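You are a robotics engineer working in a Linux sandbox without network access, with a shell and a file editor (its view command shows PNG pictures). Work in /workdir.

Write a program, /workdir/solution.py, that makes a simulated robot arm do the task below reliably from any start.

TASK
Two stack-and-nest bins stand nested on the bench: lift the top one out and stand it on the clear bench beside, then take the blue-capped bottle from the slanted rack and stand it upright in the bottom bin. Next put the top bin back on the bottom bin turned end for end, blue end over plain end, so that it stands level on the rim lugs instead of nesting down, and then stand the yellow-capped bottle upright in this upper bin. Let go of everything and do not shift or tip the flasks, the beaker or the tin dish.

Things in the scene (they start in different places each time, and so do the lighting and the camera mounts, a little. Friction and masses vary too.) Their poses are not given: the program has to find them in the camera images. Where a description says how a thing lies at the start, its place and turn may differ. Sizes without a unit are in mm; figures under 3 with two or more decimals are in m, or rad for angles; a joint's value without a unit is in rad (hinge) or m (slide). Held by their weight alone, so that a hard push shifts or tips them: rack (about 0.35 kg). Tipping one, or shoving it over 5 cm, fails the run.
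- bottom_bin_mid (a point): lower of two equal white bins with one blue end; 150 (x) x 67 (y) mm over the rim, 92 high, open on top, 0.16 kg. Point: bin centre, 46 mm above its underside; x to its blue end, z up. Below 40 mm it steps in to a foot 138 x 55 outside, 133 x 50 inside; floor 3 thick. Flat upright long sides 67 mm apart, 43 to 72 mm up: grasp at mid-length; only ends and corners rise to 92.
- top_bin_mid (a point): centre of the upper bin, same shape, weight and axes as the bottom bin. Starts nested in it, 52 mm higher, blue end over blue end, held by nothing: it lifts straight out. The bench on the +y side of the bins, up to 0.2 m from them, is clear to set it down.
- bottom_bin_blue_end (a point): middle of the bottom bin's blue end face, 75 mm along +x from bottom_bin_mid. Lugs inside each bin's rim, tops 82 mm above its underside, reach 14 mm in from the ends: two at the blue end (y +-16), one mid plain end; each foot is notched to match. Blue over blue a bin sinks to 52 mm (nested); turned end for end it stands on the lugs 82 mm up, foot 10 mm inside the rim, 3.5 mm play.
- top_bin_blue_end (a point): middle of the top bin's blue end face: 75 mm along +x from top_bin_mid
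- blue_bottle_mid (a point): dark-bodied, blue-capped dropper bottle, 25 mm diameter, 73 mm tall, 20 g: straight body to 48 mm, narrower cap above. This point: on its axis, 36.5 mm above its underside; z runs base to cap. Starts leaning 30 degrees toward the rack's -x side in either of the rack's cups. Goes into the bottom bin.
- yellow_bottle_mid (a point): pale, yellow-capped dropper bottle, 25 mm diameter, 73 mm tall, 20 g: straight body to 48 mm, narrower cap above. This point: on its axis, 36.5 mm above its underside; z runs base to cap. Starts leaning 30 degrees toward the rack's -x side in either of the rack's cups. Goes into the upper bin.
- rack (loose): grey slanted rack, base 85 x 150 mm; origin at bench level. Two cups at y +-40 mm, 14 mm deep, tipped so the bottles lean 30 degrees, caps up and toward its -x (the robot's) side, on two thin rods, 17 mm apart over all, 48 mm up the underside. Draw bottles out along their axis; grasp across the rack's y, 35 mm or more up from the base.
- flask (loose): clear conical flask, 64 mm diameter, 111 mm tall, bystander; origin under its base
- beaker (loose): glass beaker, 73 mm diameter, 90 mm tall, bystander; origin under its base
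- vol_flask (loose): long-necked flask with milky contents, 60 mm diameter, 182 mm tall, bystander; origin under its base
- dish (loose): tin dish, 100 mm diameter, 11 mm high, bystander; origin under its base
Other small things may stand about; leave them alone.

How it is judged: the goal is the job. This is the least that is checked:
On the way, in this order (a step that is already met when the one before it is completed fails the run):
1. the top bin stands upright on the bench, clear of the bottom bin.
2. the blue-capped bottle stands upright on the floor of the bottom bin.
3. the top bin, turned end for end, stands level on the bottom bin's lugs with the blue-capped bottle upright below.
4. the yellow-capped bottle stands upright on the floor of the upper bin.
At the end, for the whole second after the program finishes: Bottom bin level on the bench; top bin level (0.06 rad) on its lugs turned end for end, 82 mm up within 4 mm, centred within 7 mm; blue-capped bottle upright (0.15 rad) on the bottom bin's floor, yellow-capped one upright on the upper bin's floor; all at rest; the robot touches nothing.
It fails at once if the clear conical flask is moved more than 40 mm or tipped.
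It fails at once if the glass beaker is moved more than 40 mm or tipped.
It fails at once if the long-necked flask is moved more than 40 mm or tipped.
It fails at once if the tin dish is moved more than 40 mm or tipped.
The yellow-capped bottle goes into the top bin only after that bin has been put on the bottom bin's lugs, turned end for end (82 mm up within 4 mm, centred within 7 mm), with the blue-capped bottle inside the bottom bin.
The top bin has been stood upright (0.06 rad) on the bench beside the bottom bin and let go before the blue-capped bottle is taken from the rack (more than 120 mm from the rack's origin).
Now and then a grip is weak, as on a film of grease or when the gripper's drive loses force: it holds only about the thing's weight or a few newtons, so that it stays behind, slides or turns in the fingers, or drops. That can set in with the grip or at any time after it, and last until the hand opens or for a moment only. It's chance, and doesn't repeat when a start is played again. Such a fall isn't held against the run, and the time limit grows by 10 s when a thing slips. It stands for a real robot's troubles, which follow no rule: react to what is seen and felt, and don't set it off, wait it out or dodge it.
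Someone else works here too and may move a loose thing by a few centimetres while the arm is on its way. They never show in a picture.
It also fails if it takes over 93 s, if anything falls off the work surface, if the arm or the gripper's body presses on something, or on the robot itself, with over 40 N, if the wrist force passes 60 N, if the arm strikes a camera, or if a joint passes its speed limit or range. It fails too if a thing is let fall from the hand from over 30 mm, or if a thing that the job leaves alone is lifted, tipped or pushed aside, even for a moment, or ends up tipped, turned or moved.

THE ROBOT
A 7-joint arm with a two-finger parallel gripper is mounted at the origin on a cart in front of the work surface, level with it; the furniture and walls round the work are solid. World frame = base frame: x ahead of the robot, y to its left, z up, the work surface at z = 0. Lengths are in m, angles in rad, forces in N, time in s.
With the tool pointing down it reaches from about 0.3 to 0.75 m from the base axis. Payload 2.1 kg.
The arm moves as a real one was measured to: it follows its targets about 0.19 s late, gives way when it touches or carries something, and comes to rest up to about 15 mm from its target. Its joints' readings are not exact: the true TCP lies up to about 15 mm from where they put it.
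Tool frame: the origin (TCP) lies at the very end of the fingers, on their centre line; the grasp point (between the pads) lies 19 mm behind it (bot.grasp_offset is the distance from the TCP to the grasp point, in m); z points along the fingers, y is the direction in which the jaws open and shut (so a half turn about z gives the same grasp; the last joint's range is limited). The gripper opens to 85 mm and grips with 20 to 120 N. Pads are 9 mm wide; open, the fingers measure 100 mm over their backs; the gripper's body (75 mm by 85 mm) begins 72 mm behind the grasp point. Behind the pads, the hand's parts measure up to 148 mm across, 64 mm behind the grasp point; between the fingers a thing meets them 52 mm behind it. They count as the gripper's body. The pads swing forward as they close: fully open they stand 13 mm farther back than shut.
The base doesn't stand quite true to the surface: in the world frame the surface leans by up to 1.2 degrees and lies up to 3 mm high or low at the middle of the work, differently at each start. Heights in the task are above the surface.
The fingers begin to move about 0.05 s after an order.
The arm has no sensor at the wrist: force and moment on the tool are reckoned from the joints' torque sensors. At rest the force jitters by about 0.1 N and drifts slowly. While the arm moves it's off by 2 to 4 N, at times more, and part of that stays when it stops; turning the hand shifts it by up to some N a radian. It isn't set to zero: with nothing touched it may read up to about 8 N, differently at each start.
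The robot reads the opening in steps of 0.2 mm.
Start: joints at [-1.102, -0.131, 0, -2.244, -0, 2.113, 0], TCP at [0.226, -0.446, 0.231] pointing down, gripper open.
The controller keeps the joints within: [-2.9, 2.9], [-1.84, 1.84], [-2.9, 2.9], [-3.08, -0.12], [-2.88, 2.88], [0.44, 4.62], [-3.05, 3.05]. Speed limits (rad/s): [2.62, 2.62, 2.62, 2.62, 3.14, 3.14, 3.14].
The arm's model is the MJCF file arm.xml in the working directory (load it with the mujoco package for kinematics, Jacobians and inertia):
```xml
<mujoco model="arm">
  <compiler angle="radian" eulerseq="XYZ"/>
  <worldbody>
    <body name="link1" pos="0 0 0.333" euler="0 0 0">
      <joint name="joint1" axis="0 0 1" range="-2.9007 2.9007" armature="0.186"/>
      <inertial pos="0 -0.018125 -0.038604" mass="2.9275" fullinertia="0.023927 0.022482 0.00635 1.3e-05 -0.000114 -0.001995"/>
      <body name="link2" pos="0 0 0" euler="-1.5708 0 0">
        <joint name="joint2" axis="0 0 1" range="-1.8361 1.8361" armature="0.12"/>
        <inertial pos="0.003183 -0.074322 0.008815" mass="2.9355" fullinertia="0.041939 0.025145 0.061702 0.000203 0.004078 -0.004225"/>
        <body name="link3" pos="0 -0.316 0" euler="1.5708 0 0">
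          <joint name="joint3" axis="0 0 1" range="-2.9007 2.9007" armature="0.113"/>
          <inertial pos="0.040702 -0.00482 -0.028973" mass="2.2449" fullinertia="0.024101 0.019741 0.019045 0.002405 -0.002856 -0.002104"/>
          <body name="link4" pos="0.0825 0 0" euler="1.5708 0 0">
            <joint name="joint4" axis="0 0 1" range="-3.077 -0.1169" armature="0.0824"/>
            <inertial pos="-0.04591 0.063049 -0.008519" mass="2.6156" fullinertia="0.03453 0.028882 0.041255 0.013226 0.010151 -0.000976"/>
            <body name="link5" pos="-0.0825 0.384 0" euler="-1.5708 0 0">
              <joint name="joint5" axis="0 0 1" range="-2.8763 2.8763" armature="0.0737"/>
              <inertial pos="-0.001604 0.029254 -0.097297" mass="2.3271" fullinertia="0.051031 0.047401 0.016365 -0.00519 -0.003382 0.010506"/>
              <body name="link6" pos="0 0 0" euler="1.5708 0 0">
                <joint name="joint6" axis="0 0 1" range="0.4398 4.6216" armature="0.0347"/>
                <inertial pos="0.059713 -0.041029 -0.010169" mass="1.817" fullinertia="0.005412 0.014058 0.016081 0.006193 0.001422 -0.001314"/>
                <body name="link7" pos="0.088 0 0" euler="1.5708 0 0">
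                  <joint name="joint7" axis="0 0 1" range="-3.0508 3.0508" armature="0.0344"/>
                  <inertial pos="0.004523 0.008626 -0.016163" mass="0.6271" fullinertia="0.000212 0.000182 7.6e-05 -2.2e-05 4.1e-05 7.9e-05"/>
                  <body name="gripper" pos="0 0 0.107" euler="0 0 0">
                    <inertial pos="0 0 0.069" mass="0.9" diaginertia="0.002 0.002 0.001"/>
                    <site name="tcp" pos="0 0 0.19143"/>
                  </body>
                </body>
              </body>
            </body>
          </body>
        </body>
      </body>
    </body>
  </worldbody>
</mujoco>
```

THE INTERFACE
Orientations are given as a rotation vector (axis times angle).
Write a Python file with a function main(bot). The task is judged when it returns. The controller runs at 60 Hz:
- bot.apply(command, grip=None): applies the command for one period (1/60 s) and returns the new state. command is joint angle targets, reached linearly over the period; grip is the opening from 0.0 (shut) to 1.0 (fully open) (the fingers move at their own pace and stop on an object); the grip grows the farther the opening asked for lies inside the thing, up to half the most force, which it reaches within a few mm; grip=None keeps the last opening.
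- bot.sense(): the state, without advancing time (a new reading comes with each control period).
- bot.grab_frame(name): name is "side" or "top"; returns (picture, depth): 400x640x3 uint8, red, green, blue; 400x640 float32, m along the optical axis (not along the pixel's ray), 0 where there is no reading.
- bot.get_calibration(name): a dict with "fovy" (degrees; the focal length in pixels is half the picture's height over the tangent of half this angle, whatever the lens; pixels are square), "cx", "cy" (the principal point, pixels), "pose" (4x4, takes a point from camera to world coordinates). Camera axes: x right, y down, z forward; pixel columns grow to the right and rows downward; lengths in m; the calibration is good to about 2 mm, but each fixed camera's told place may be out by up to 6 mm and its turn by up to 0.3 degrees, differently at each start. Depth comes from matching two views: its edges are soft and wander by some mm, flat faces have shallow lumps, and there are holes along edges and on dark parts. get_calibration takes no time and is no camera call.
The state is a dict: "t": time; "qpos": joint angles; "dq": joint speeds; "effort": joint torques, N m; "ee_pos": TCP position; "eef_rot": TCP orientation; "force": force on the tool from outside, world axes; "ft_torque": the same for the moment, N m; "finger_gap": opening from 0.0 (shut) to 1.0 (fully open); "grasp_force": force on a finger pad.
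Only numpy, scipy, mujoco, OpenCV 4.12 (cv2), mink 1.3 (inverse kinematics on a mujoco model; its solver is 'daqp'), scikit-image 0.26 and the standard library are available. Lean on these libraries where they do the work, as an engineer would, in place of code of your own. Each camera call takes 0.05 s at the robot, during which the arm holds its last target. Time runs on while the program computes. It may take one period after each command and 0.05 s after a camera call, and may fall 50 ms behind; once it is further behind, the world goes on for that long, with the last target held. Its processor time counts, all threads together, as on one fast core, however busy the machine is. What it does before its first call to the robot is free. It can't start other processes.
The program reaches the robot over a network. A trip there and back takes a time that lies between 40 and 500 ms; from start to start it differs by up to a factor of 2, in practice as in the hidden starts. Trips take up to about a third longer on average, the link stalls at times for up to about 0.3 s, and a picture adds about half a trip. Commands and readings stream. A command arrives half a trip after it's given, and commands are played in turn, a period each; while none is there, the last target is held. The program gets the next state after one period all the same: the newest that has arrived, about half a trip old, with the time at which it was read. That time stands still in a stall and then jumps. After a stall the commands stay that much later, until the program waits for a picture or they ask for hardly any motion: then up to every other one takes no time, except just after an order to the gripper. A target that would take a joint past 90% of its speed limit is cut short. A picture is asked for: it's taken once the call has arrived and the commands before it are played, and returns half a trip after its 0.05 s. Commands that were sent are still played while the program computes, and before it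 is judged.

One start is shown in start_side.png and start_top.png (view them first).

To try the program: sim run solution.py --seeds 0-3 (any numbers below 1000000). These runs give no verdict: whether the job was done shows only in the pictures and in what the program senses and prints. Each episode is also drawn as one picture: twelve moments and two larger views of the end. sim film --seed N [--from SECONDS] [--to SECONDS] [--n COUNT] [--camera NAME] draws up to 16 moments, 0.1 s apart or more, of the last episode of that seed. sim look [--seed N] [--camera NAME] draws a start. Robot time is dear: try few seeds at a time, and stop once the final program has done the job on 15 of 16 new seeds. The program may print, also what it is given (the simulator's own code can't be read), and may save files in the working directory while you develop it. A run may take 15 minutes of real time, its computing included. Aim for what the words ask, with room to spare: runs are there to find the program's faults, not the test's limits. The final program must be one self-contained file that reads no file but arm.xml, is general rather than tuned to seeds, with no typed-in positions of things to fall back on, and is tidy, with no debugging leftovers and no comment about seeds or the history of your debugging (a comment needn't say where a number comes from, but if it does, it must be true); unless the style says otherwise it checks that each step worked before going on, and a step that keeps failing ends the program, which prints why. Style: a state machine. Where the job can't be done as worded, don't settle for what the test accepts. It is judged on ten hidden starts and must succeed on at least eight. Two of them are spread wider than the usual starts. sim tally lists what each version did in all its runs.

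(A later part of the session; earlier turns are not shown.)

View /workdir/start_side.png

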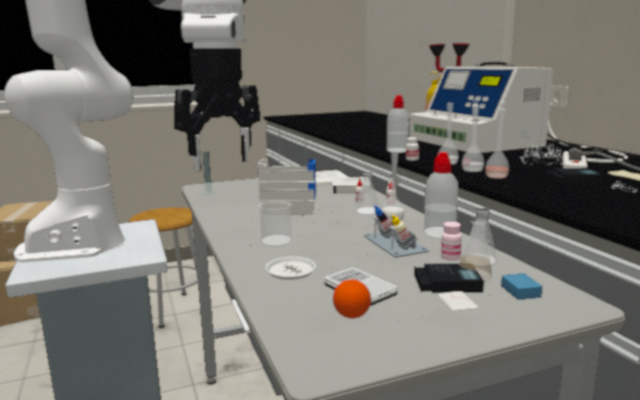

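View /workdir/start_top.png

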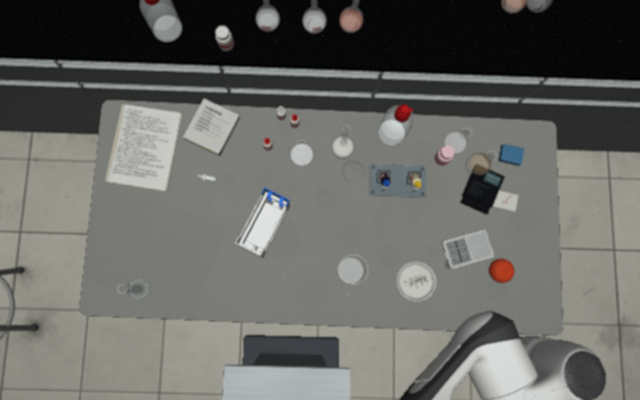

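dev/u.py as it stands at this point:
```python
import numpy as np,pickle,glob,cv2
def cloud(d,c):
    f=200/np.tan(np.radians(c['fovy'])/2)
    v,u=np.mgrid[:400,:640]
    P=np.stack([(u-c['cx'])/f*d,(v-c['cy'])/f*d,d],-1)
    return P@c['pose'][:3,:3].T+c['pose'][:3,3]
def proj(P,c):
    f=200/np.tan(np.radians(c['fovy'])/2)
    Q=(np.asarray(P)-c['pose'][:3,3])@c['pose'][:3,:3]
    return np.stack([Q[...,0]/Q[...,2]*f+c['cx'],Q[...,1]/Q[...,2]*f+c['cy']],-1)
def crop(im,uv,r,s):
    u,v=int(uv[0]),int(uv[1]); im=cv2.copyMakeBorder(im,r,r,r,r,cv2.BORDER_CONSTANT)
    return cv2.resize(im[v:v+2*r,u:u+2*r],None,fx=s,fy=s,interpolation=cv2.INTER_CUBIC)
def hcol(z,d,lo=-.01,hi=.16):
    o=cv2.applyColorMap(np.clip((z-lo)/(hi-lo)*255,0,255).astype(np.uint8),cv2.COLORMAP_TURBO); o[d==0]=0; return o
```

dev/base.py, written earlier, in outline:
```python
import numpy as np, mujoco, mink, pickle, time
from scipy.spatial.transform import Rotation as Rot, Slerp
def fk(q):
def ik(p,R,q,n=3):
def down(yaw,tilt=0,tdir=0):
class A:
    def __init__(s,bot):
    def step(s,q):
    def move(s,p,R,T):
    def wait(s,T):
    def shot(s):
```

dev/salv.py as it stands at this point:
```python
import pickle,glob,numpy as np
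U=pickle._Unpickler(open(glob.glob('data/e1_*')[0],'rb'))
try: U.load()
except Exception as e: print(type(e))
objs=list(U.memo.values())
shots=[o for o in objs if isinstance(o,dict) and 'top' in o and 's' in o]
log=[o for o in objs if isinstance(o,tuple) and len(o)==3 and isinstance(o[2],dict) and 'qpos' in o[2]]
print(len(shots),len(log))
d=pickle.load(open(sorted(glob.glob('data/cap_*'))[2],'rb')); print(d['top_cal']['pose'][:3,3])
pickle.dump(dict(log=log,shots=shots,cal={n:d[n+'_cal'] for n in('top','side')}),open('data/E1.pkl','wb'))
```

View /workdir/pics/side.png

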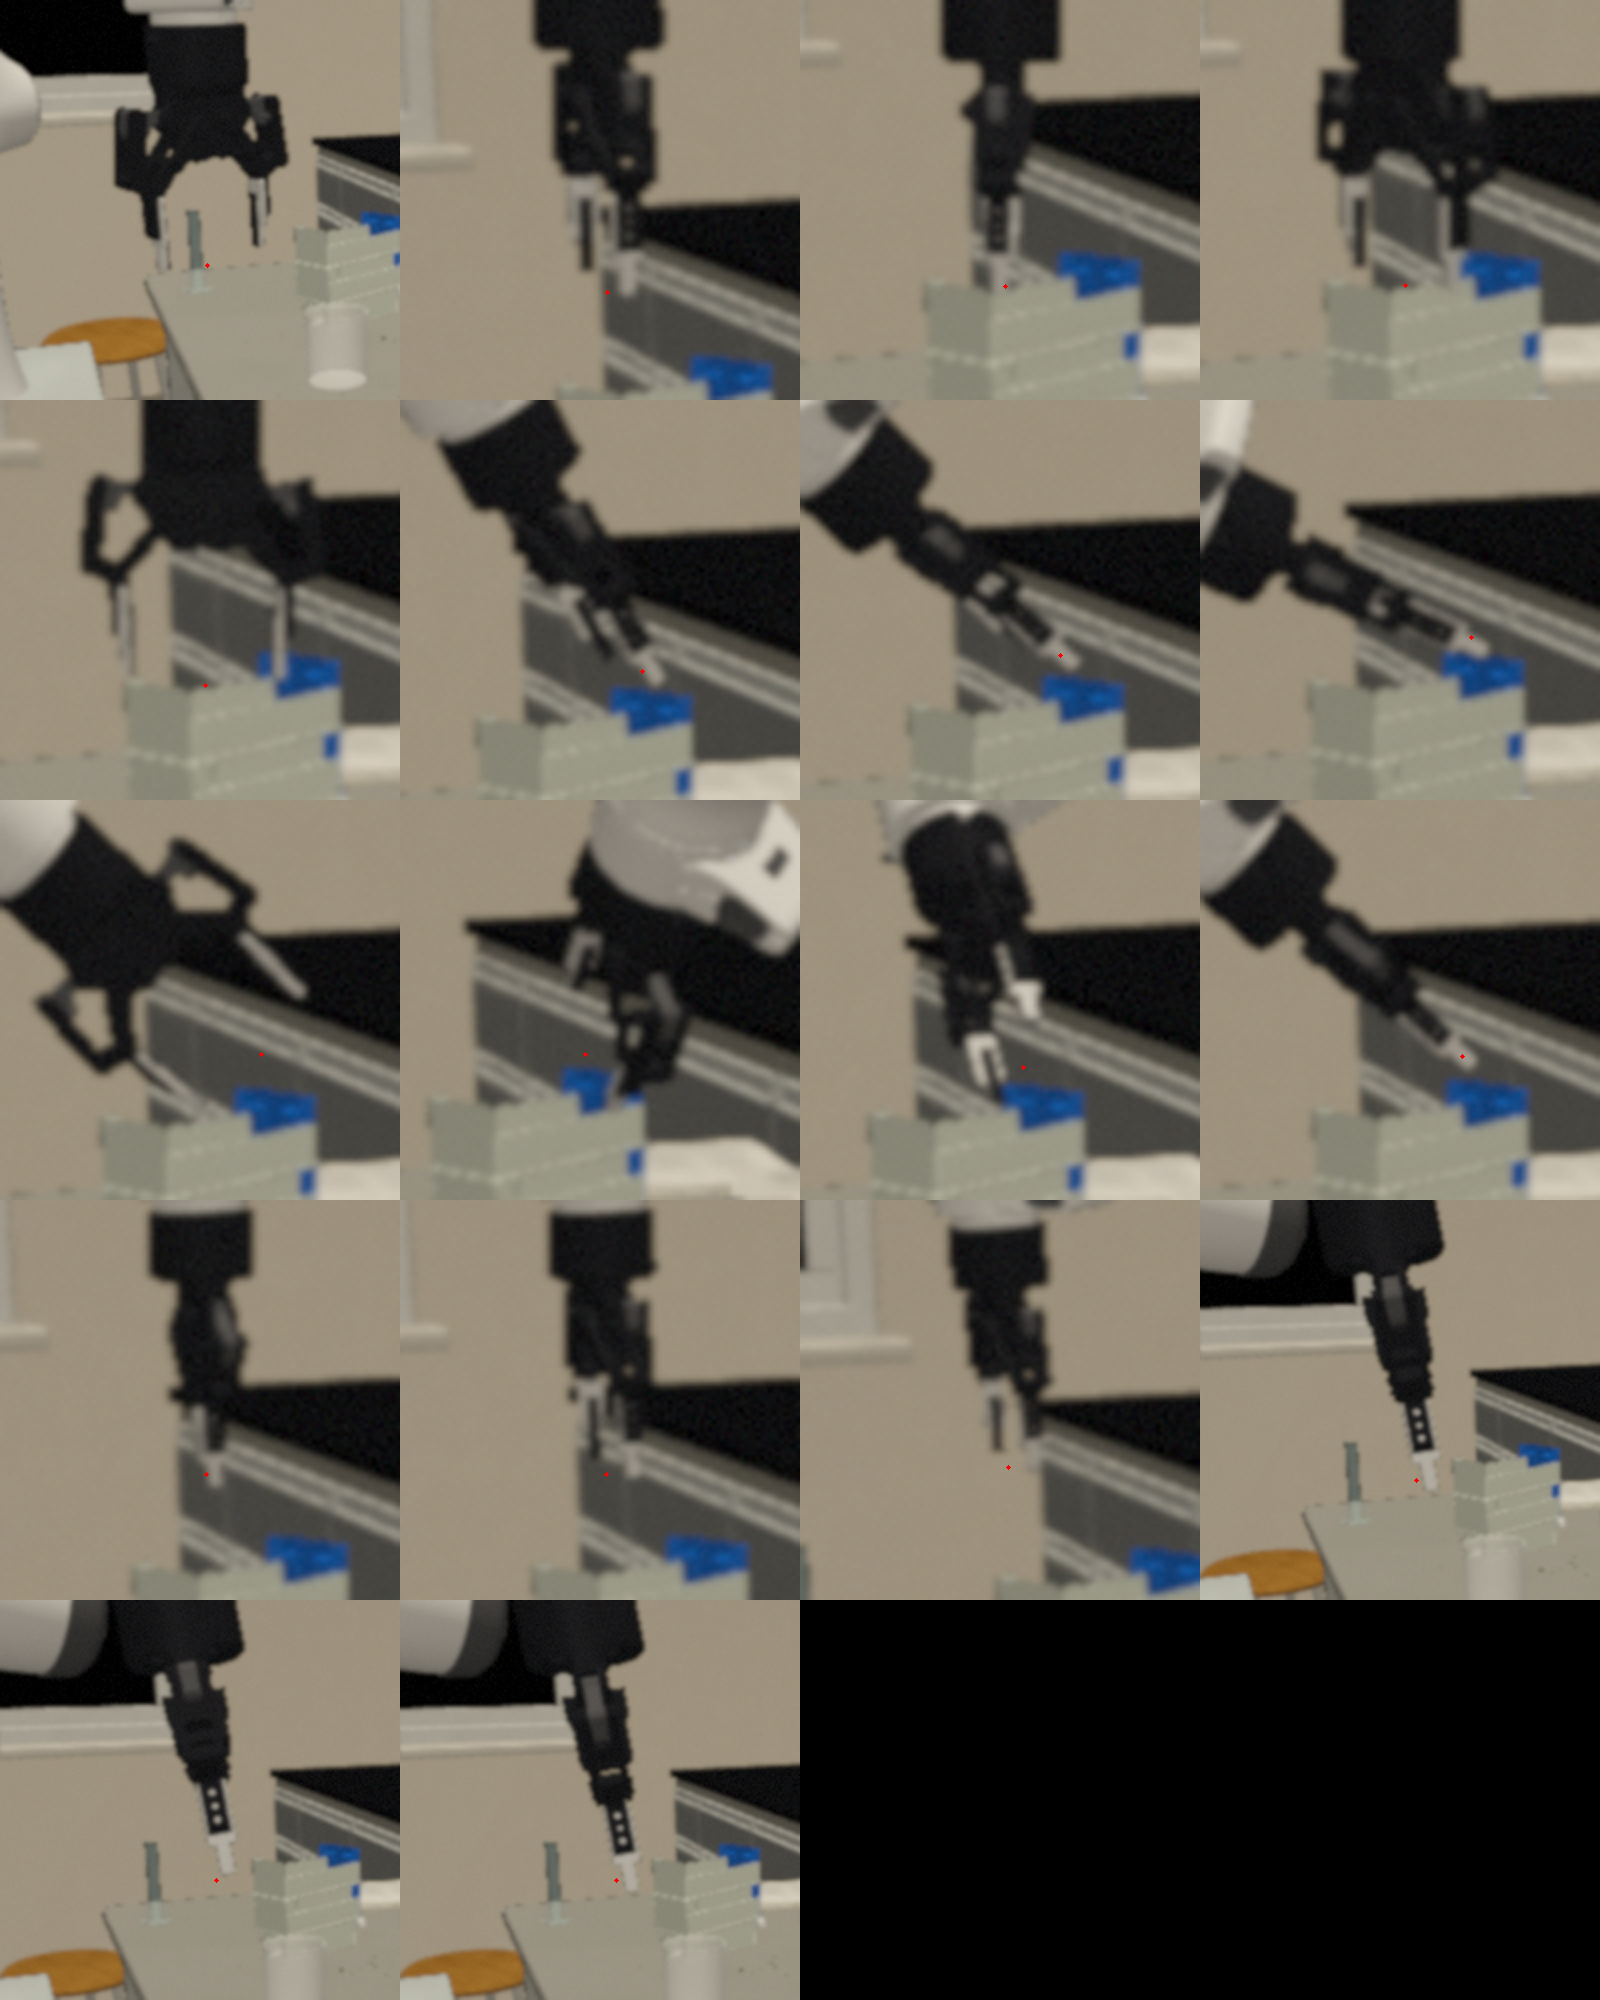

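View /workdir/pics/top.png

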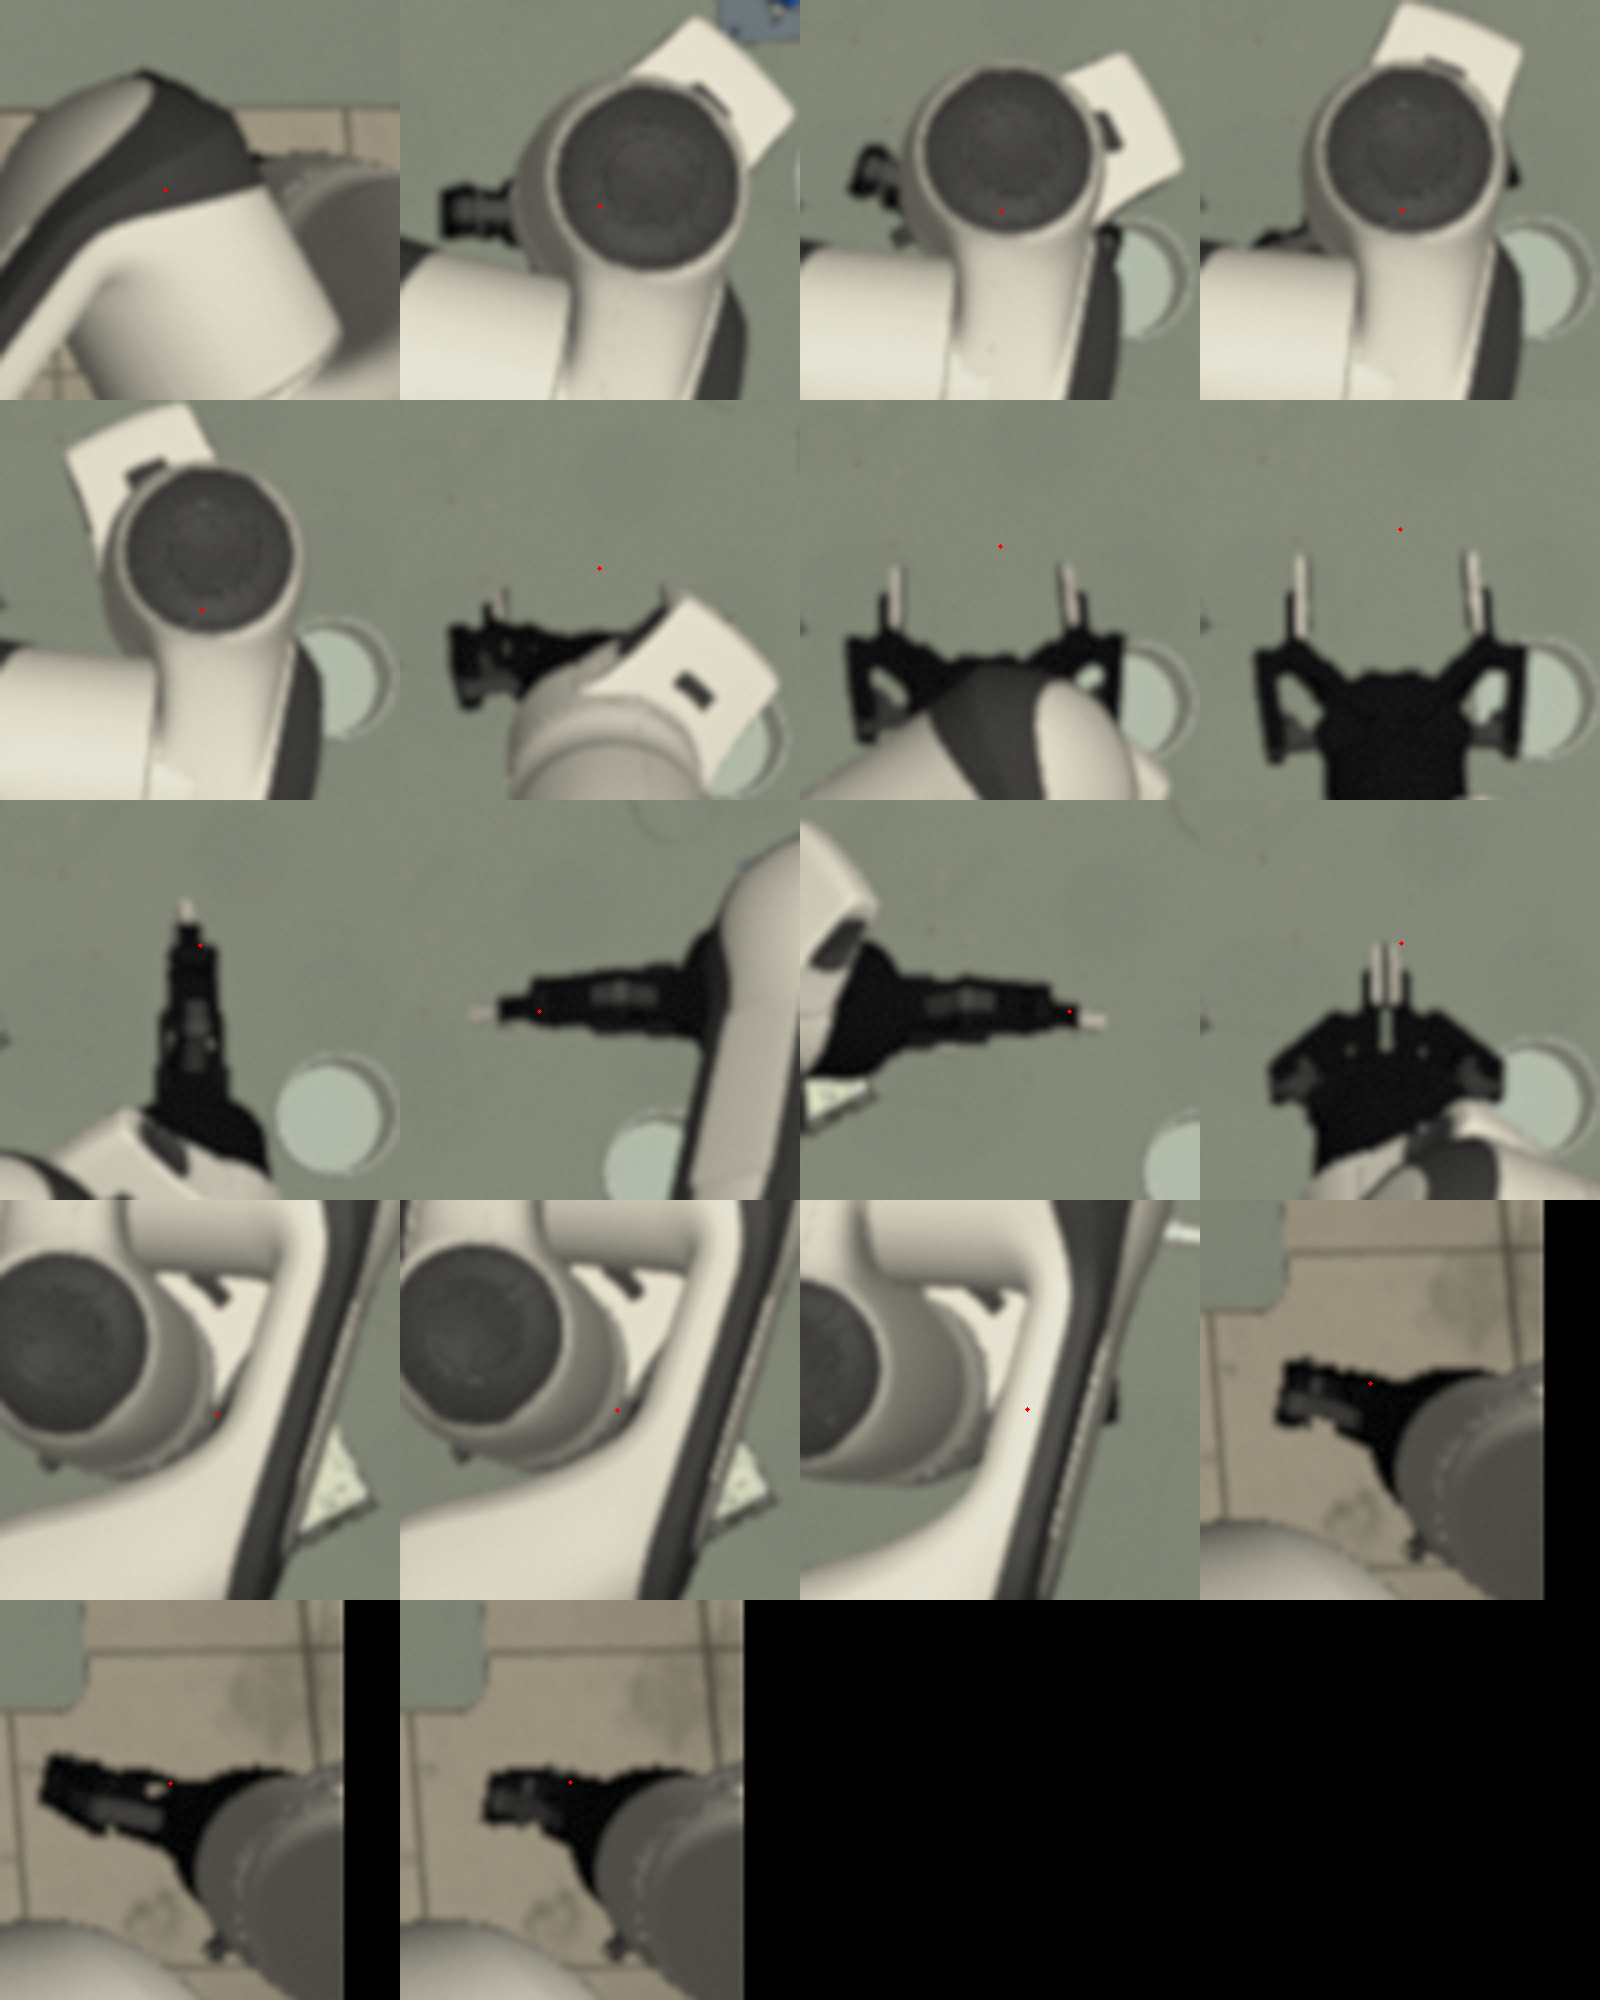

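```bash
cd /workdir; cat > dev/ident.py <<'E'
from u import *; from base import *
from scipy.optimize import least_squares
from scipy.signal import savgol_filter
np.set_printoptions(precision=2,suppress=True,linewidth=200)
L=pickle.load(open('data/E1.pkl','rb'))['log']
t=np.array([l[2]['t'] for l in L]); C=np.array([l[0] for l in L]); Q=np.array([l[2]['qpos'] for l in L]); V=np.array([l[2]['dq'] for l in L]); E=np.array([l[2]['effort'] for l in L])
dt=np.diff(t); print(np.unique(dt.round(4),return_counts=True))
Acc=savgol_filter(V,7,2,deriv=1,delta=1/60,axis=0)
d=mujoco.MjData(M); J=[];ID=[];G=[]
for q,v,a in zip(Q,V,Acc):
    d.qpos[:]=q; d.qvel[:]=0; mujoco.mj_forward(M,d); g=d.qfrc_bias.copy(); d.qvel[:]=v; mujoco.mj_forward(M,d)
    j=np.zeros((6,7)); mujoco.mj_jacSite(M,d,j[:3],j[3:],0); J.append(j); r=np.zeros(7); mujoco.mj_mulM(M,d,r,a); ID.append(r+d.qfrc_bias-g); G.append(g)
J=np.array(J);ID=np.array(ID);G=np.array(G)
good=np.ones(len(t),bool)
for i in np.where(np.abs(dt-1/60)>.004)[0]: good[max(0,i-6):i+14]=False
good&=((t<13.2)|(t>15.4)&(t<18.4)|(t>23)&(t<28.4)|(t>32.7)&(t<47.5))
ix=np.arange(len(t))
def res(x):
    Kq,Dq,Fc=x[:7],x[7:14],x[14:21]; kx=np.repeat(x[21:23],3); dx=np.repeat(x[23:25],3)
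    e=np.stack([np.interp(ix-x[25],ix,C[:,j]) for j in range(7)],1)-Q
    w=np.einsum('nij,nj->ni',J,e)*kx-np.einsum('nij,nj->ni',J,V)*dx
    tau=Kq*e-Dq*V+np.einsum('nij,ni->nj',J,w)-ID-Fc*np.sign(V)
    return np.r_[(tau*(np.abs(V)>.015))[good].ravel(),(x[21]-750)*1]
x0=np.r_[40,30,50,25,35,25,10,4,6,5,5,3,2,1,np.ones(7)*.5,750,15,37,2,3]
r=least_squares(res,x0,loss='soft_l1',f_scale=.2); x=r.x
print(x[:7],x[7:14],x[14:21],x[21:],sep='\n'); rr=r.fun[:-1].reshape(-1,7); print([np.std(c[c!=0]).round(2) for c in rr.T])
Kq=x[:7];kx=np.repeat(x[21:23],3)
for i in range(0,len(t),45):
    e=C[i]-Q[i]
    if abs(V[i]).max()<.01: print('%.1f'%t[i],Kq*e+J[i].T@(kx*(J[i]@e)),E[i]-G[i])
E
python dev/ident.py
```

```text
(array([0.  , 0.01, 0.01, 0.02, 0.02, 0.03, 0.06, 0.08, 0.12, 0.15, 0.28, 0.28, 0.29, 0.29, 0.3 , 0.33]), array([  21,  157,   83,  720, 1431,  235,    2,    1,    1,    1,    5,    4,    2,    2,    3,    1]))
[-183.94  -37.65   17.57   81.44   24.25   69.67  -10.02]
[-17.81  -4.28  -2.37  19.82   1.68   3.52  -1.13]
[-1.78 -1.98 -0.23  2.88  1.47  1.75 -0.54]
[749.95 -23.44  63.6   -2.38   8.88]
[np.float64(0.56), np.float64(1.52), np.float64(0.44), np.float64(0.42), np.float64(0.98), np.float64(0.39), np.float64(0.06)]
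0.3 [-0.    0.   -0.   -0.01 -0.   -0.   -0.  ] [ 1.12 -0.54  1.19 -0.16  0.07 -0.16 -0.02]
3.5 [-2.54 -1.6  -0.45  3.41  0.19  0.17  0.59] [-1.15 -0.56 -2.31  2.27 -0.18  0.26 -0.08]
5.0 [-1.69 -0.49  0.66  1.09 -0.01  1.52 -0.48] [ 0.01 -0.14 -1.1  -0.11  0.19  0.45  0.52]
9.6 [-2.03 -0.45 -0.27  0.99  0.25  1.62  0.42] [-2.18 -0.12 -3.13  1.27 -0.11  1.01  0.09]
11.8 [-0.04 -0.36  1.05 -1.05 -0.72  1.27 -0.43] [ 0.19 -1.51  0.    0.03 -0.75  0.95  0.48]
15.4 [ 1.49 -1.5  -0.12  3.65  0.4  -1.48  0.43] [-1.33  0.64 -1.09  1.74  0.72 -0.61 -0.21]
20.9 [ 0.73  1.33 -0.84 -2.41  0.15 -1.06  0.7 ] [-2.99 -1.11 -1.62  0.21 -0.6   0.25  0.1 ]
24.4 [ 2.05 -2.93  1.79  3.7   1.42 -1.3  -0.56] [-0.65 -0.79 -0.21  1.31  0.96 -0.68  0.4 ]
30.3 [16.75 -2.55  2.85  4.08 -0.31 -1.05 -0.75] [-0.11  0.63 -1.57  1.83 -0.7  -0.91  0.57]
32.8 [-0.42 -1.77 -0.29  1.7   0.39  2.05  0.35] [-1.64 -0.34 -1.88  0.09 -0.52  0.79  0.12]
33.5 [-0.43 -1.77 -0.3   1.71  0.39  2.03  0.35] [-1.49 -0.3  -1.73  0.13 -0.48  0.79  0.05]
44.6 [ 0.72 -1.53 -0.6   3.09 -0.52  1.93  0.54] [-1.01 -0.02  0.11  1.2  -0.55  0.4  -0.08]
45.6 [ 0.68 -1.5  -0.63  2.96 -0.55  1.93  0.53] [-0.99 -0.13  0.11  1.25 -0.55  0.43 -0.1 ]
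46.6 [ 0.68 -1.52 -0.63  2.96 -0.55  1.93  0.53] [-0.93 -0.13  0.16  1.25 -0.54  0.43 -0.1 ]
```

```bash
cd /workdir; cat > dev/ident.py <<'E'
from u import *; from base import *
from scipy.optimize import least_squares
from multiprocessing import Pool
np.set_printoptions(precision=2,suppress=True,linewidth=200)
L=pickle.load(open('data/E1.pkl','rb'))['log']
t=np.array([l[2]['t'] for l in L]); C=np.array([l[0] for l in L]); Q=np.array([l[2]['qpos'] for l in L])
br=[0]+list(np.where(np.diff(t)>.2)[0]+1)+[len(t)]
segs=[(a,b) for a,b in zip(br,br[1:]) if abs(np.diff(C[a:b],axis=0)).max()<.03 and b-a>70]
print([(t[a].round(1),t[b-1].round(1)) for a,b in segs])
M.opt.gravity[:]=0; M.opt.timestep=1/240; M.opt.integrator=3
def sim(x,a,b):
    Kq,Dq=x[:7],x[7:14]; M.dof_frictionloss[:]=np.abs(x[14:21]); kx=np.repeat(x[21:23],3); dx=np.repeat(x[23:25],3); M.dof_damping[:]=Dq
    M.dof_solimp[:,:2]=.99,.999
    d=mujoco.MjData(M); d.qpos[:]=Q[a]; n=b-a; j=np.zeros((6,7))
    t0=np.median(t[a:b]-np.arange(n)/60); T=np.arange(n*4)/240
    c=np.stack([np.interp(T-x[25],np.arange(n)/60,C[a:b,k]) for k in range(7)],1); out=[]
    for ci in c:
        mujoco.mj_step1(M,d); mujoco.mj_jacSite(M,d,j[:3],j[3:],0); e=ci-d.qpos
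        d.qfrc_applied[:]=Kq*e+j.T@(kx*(j@e)-dx*(j@d.qvel)); out.append(d.qpos.copy()); mujoco.mj_step2(M,d)
    out=np.array(out); return np.stack([np.interp(t[a:b]-t0,T,out[:,k]) for k in range(7)],1)
x0=np.r_[40,30,50,25,35,25,10,4,6,5,5,3,2,1,np.ones(7)*.7,750,15,37,2,.05]
def res(y):
    x=x0*np.exp(y); return np.r_[np.concatenate([(sim(x,a,b)-Q[a:b]).ravel() for a,b in segs])*1e3,y*10]
if __name__=='__main__':
  P=Pool(4)
  def jac(y):
    R=P.map(res,[y]+list(y+np.eye(26)*.02)); return (np.array(R[1:])-R[0]).T/.02
  print(np.std(res(np.zeros(26))))
  r=least_squares(res,np.zeros(26),jac,loss='soft_l1',f_scale=1.5,max_nfev=25); x=x0*np.exp(r.x)
  print(x[:7],x[7:14],x[14:21],x[21:25],x[25],sep='\n'); print(r.fun[:-26].reshape(-1,7).std(0),np.median(abs(r.fun[:-26].reshape(-1,7)),0)); np.save('data/x.npy',x)
E
time python dev/ident.py
```

```text
[(np.float64(0.3), np.float64(3.2)), (np.float64(3.5), np.float64(5.2)), (np.float64(5.5), np.float64(7.2)), (np.float64(7.5), np.float64(9.2)), (np.float64(9.4), np.float64(12.1)), (np.float64(15.4), np.float64(18.1)), (np.float64(18.4), np.float64(21.0)), (np.float64(34.0), np.float64(35.7))]
26.761693451197143
[71.84 18.6  45.91 62.54 29.28 60.48 12.78]
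[ 9.33  3.86  5.44 13.09  3.03  6.55  1.58]
[1.22 1.41 0.73 1.13 0.86 1.53 0.53]
[449.66  16.9   39.94   2.2 ]
0.12763616666633795
[3.56 4.95 1.81 3.06 4.77 5.76 6.23] [0.84 1.54 0.25 0.85 0.49 1.86 0.91]

real	0m11.019s
user	0m37.020s
sys	0m0.206s
```

```bash
cd /workdir; cat > dev/ident.py <<'E'
from u import *; from base import *
from scipy.optimize import least_squares
from scipy.signal import lfilter
from multiprocessing import Pool
np.set_printoptions(precision=2,suppress=True,linewidth=200)
L=pickle.load(open('data/E1.pkl','rb'))['log']
t=np.array([l[2]['t'] for l in L]); C=np.array([l[0] for l in L]); Q=np.array([l[2]['qpos'] for l in L])
br=[0]+list(np.where(np.diff(t)>.2)[0]+1)+[len(t)]
segs=[(a,b) for a,b in zip(br,br[1:]) if abs(np.diff(C[a:b],axis=0)).max()<.06 and b-a>70]
a=np.searchsorted(t,36.6); segs+=[(a,a+200),(np.searchsorted(t,39.95),np.searchsorted(t,44.7))]
print([(t[a].round(1),t[b-1].round(1)) for a,b in segs])
M.opt.timestep=1/240; M.opt.integrator=3
def sim(x,a,b,sh):
    Kq,Dq=x[:7],x[7:14]; kx=np.repeat(x[21:23],3); dx=np.repeat(x[23:25],3); M.dof_damping[:]=Dq
    M.dof_solimp[:,:2]=1-x[27]
    d=mujoco.MjData(M); d.qpos[:]=Q[a]; n=b-a; j=np.zeros((6,7))
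    t0=np.median(t[a:b]-np.arange(n)/60); T=np.arange(n*4)/240
    c=np.stack([np.interp(T-x[25]-sh,np.arange(n)/60,C[a:b,k]) for k in range(7)],1); out=[]
    al=1-np.exp(-1/240/x[26]); c=lfilter([al],[1,al-1],c-c[0],axis=0)+c[0]
    for ci in c:
        M.dof_frictionloss[:]=x[14:21]+x[28]*abs(d.qfrc_bias)
        mujoco.mj_step1(M,d); mujoco.mj_jacSite(M,d,j[:3],j[3:],0); e=ci-d.qpos
        d.qfrc_applied[:]=Kq*e+j.T@(kx*(j@e)-dx*(j@d.qvel))+d.qfrc_bias+np.log(x[29:36])*.3; out.append(d.qpos.copy()); mujoco.mj_step2(M,d)
    out=np.array(out); return np.stack([np.interp(t[a:b]-t0,T,out[:,k]) for k in range(7)],1)
x0=np.r_[40,30,50,25,35,25,10,4,6,5,5,3,2,1,np.ones(7)*.7,750,15,37,2,.07,.04,.01,.02,np.ones(7)]; N=len(x0)
def res(y):
    x=x0*np.exp(y[:N]); return np.r_[np.concatenate([(sim(x,a,b,s*.03)-Q[a:b]).ravel() for (a,b),s in zip(segs,y[N:])])*1e3,y*5]
if __name__=='__main__':
  P=Pool(4); n=N+len(segs)
  def jac(y):
    R=P.map(res,[y]+list(y+np.eye(n)*.01)); return (np.array(R[1:])-R[0]).T/.01
  r=least_squares(res,np.zeros(n),jac,loss='soft_l1',f_scale=1.5,max_nfev=40); x=x0*np.exp(r.x[:N])
  print(x[:7],x[7:14],x[14:21],x[21:25],x[25:29]*1e3,np.log(x[29:])*.3,r.x[N:]*30,sep='\n'); f=r.fun[:-n].reshape(-1,7); print(f.std(0),np.median(abs(f),0)); np.save('data/x.npy',x)
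E
time python dev/ident.py
```

```text
[(np.float64(0.3), np.float64(3.2)), (np.float64(3.5), np.float64(5.2)), (np.float64(5.5), np.float64(7.2)), (np.float64(7.5), np.float64(9.2)), (np.float64(9.4), np.float64(12.1)), (np.float64(15.4), np.float64(18.1)), (np.float64(18.4), np.float64(21.0)), (np.float64(24.3), np.float64(27.0)), (np.float64(34.0), np.float64(35.7)), (np.float64(36.6), np.float64(39.8)), (np.float64(40.0), np.float64(44.7))]
[88.88 50.49 49.55 29.14 72.76 46.75 25.36]
[10.95 11.14  6.31  6.78  7.16  3.78  2.84]
[1.11 0.48 0.64 0.36 1.82 1.33 0.91]
[444.65  31.29  38.03   4.06]
[135.6    5.04   1.93  26.61]
[-0.35  1.1   0.09 -0.25  0.04 -0.09  0.08]
[-7.04 -3.89 -5.56 -5.63 -6.93 66.1  -5.42 -9.41 -4.5  -6.55  3.23]
[4.02 3.24 2.25 3.17 1.63 2.82 3.32] [1.46 1.05 0.85 1.14 0.55 1.37 1.65]

real	0m50.139s
user	3m10.167s
sys	0m0.328s
```

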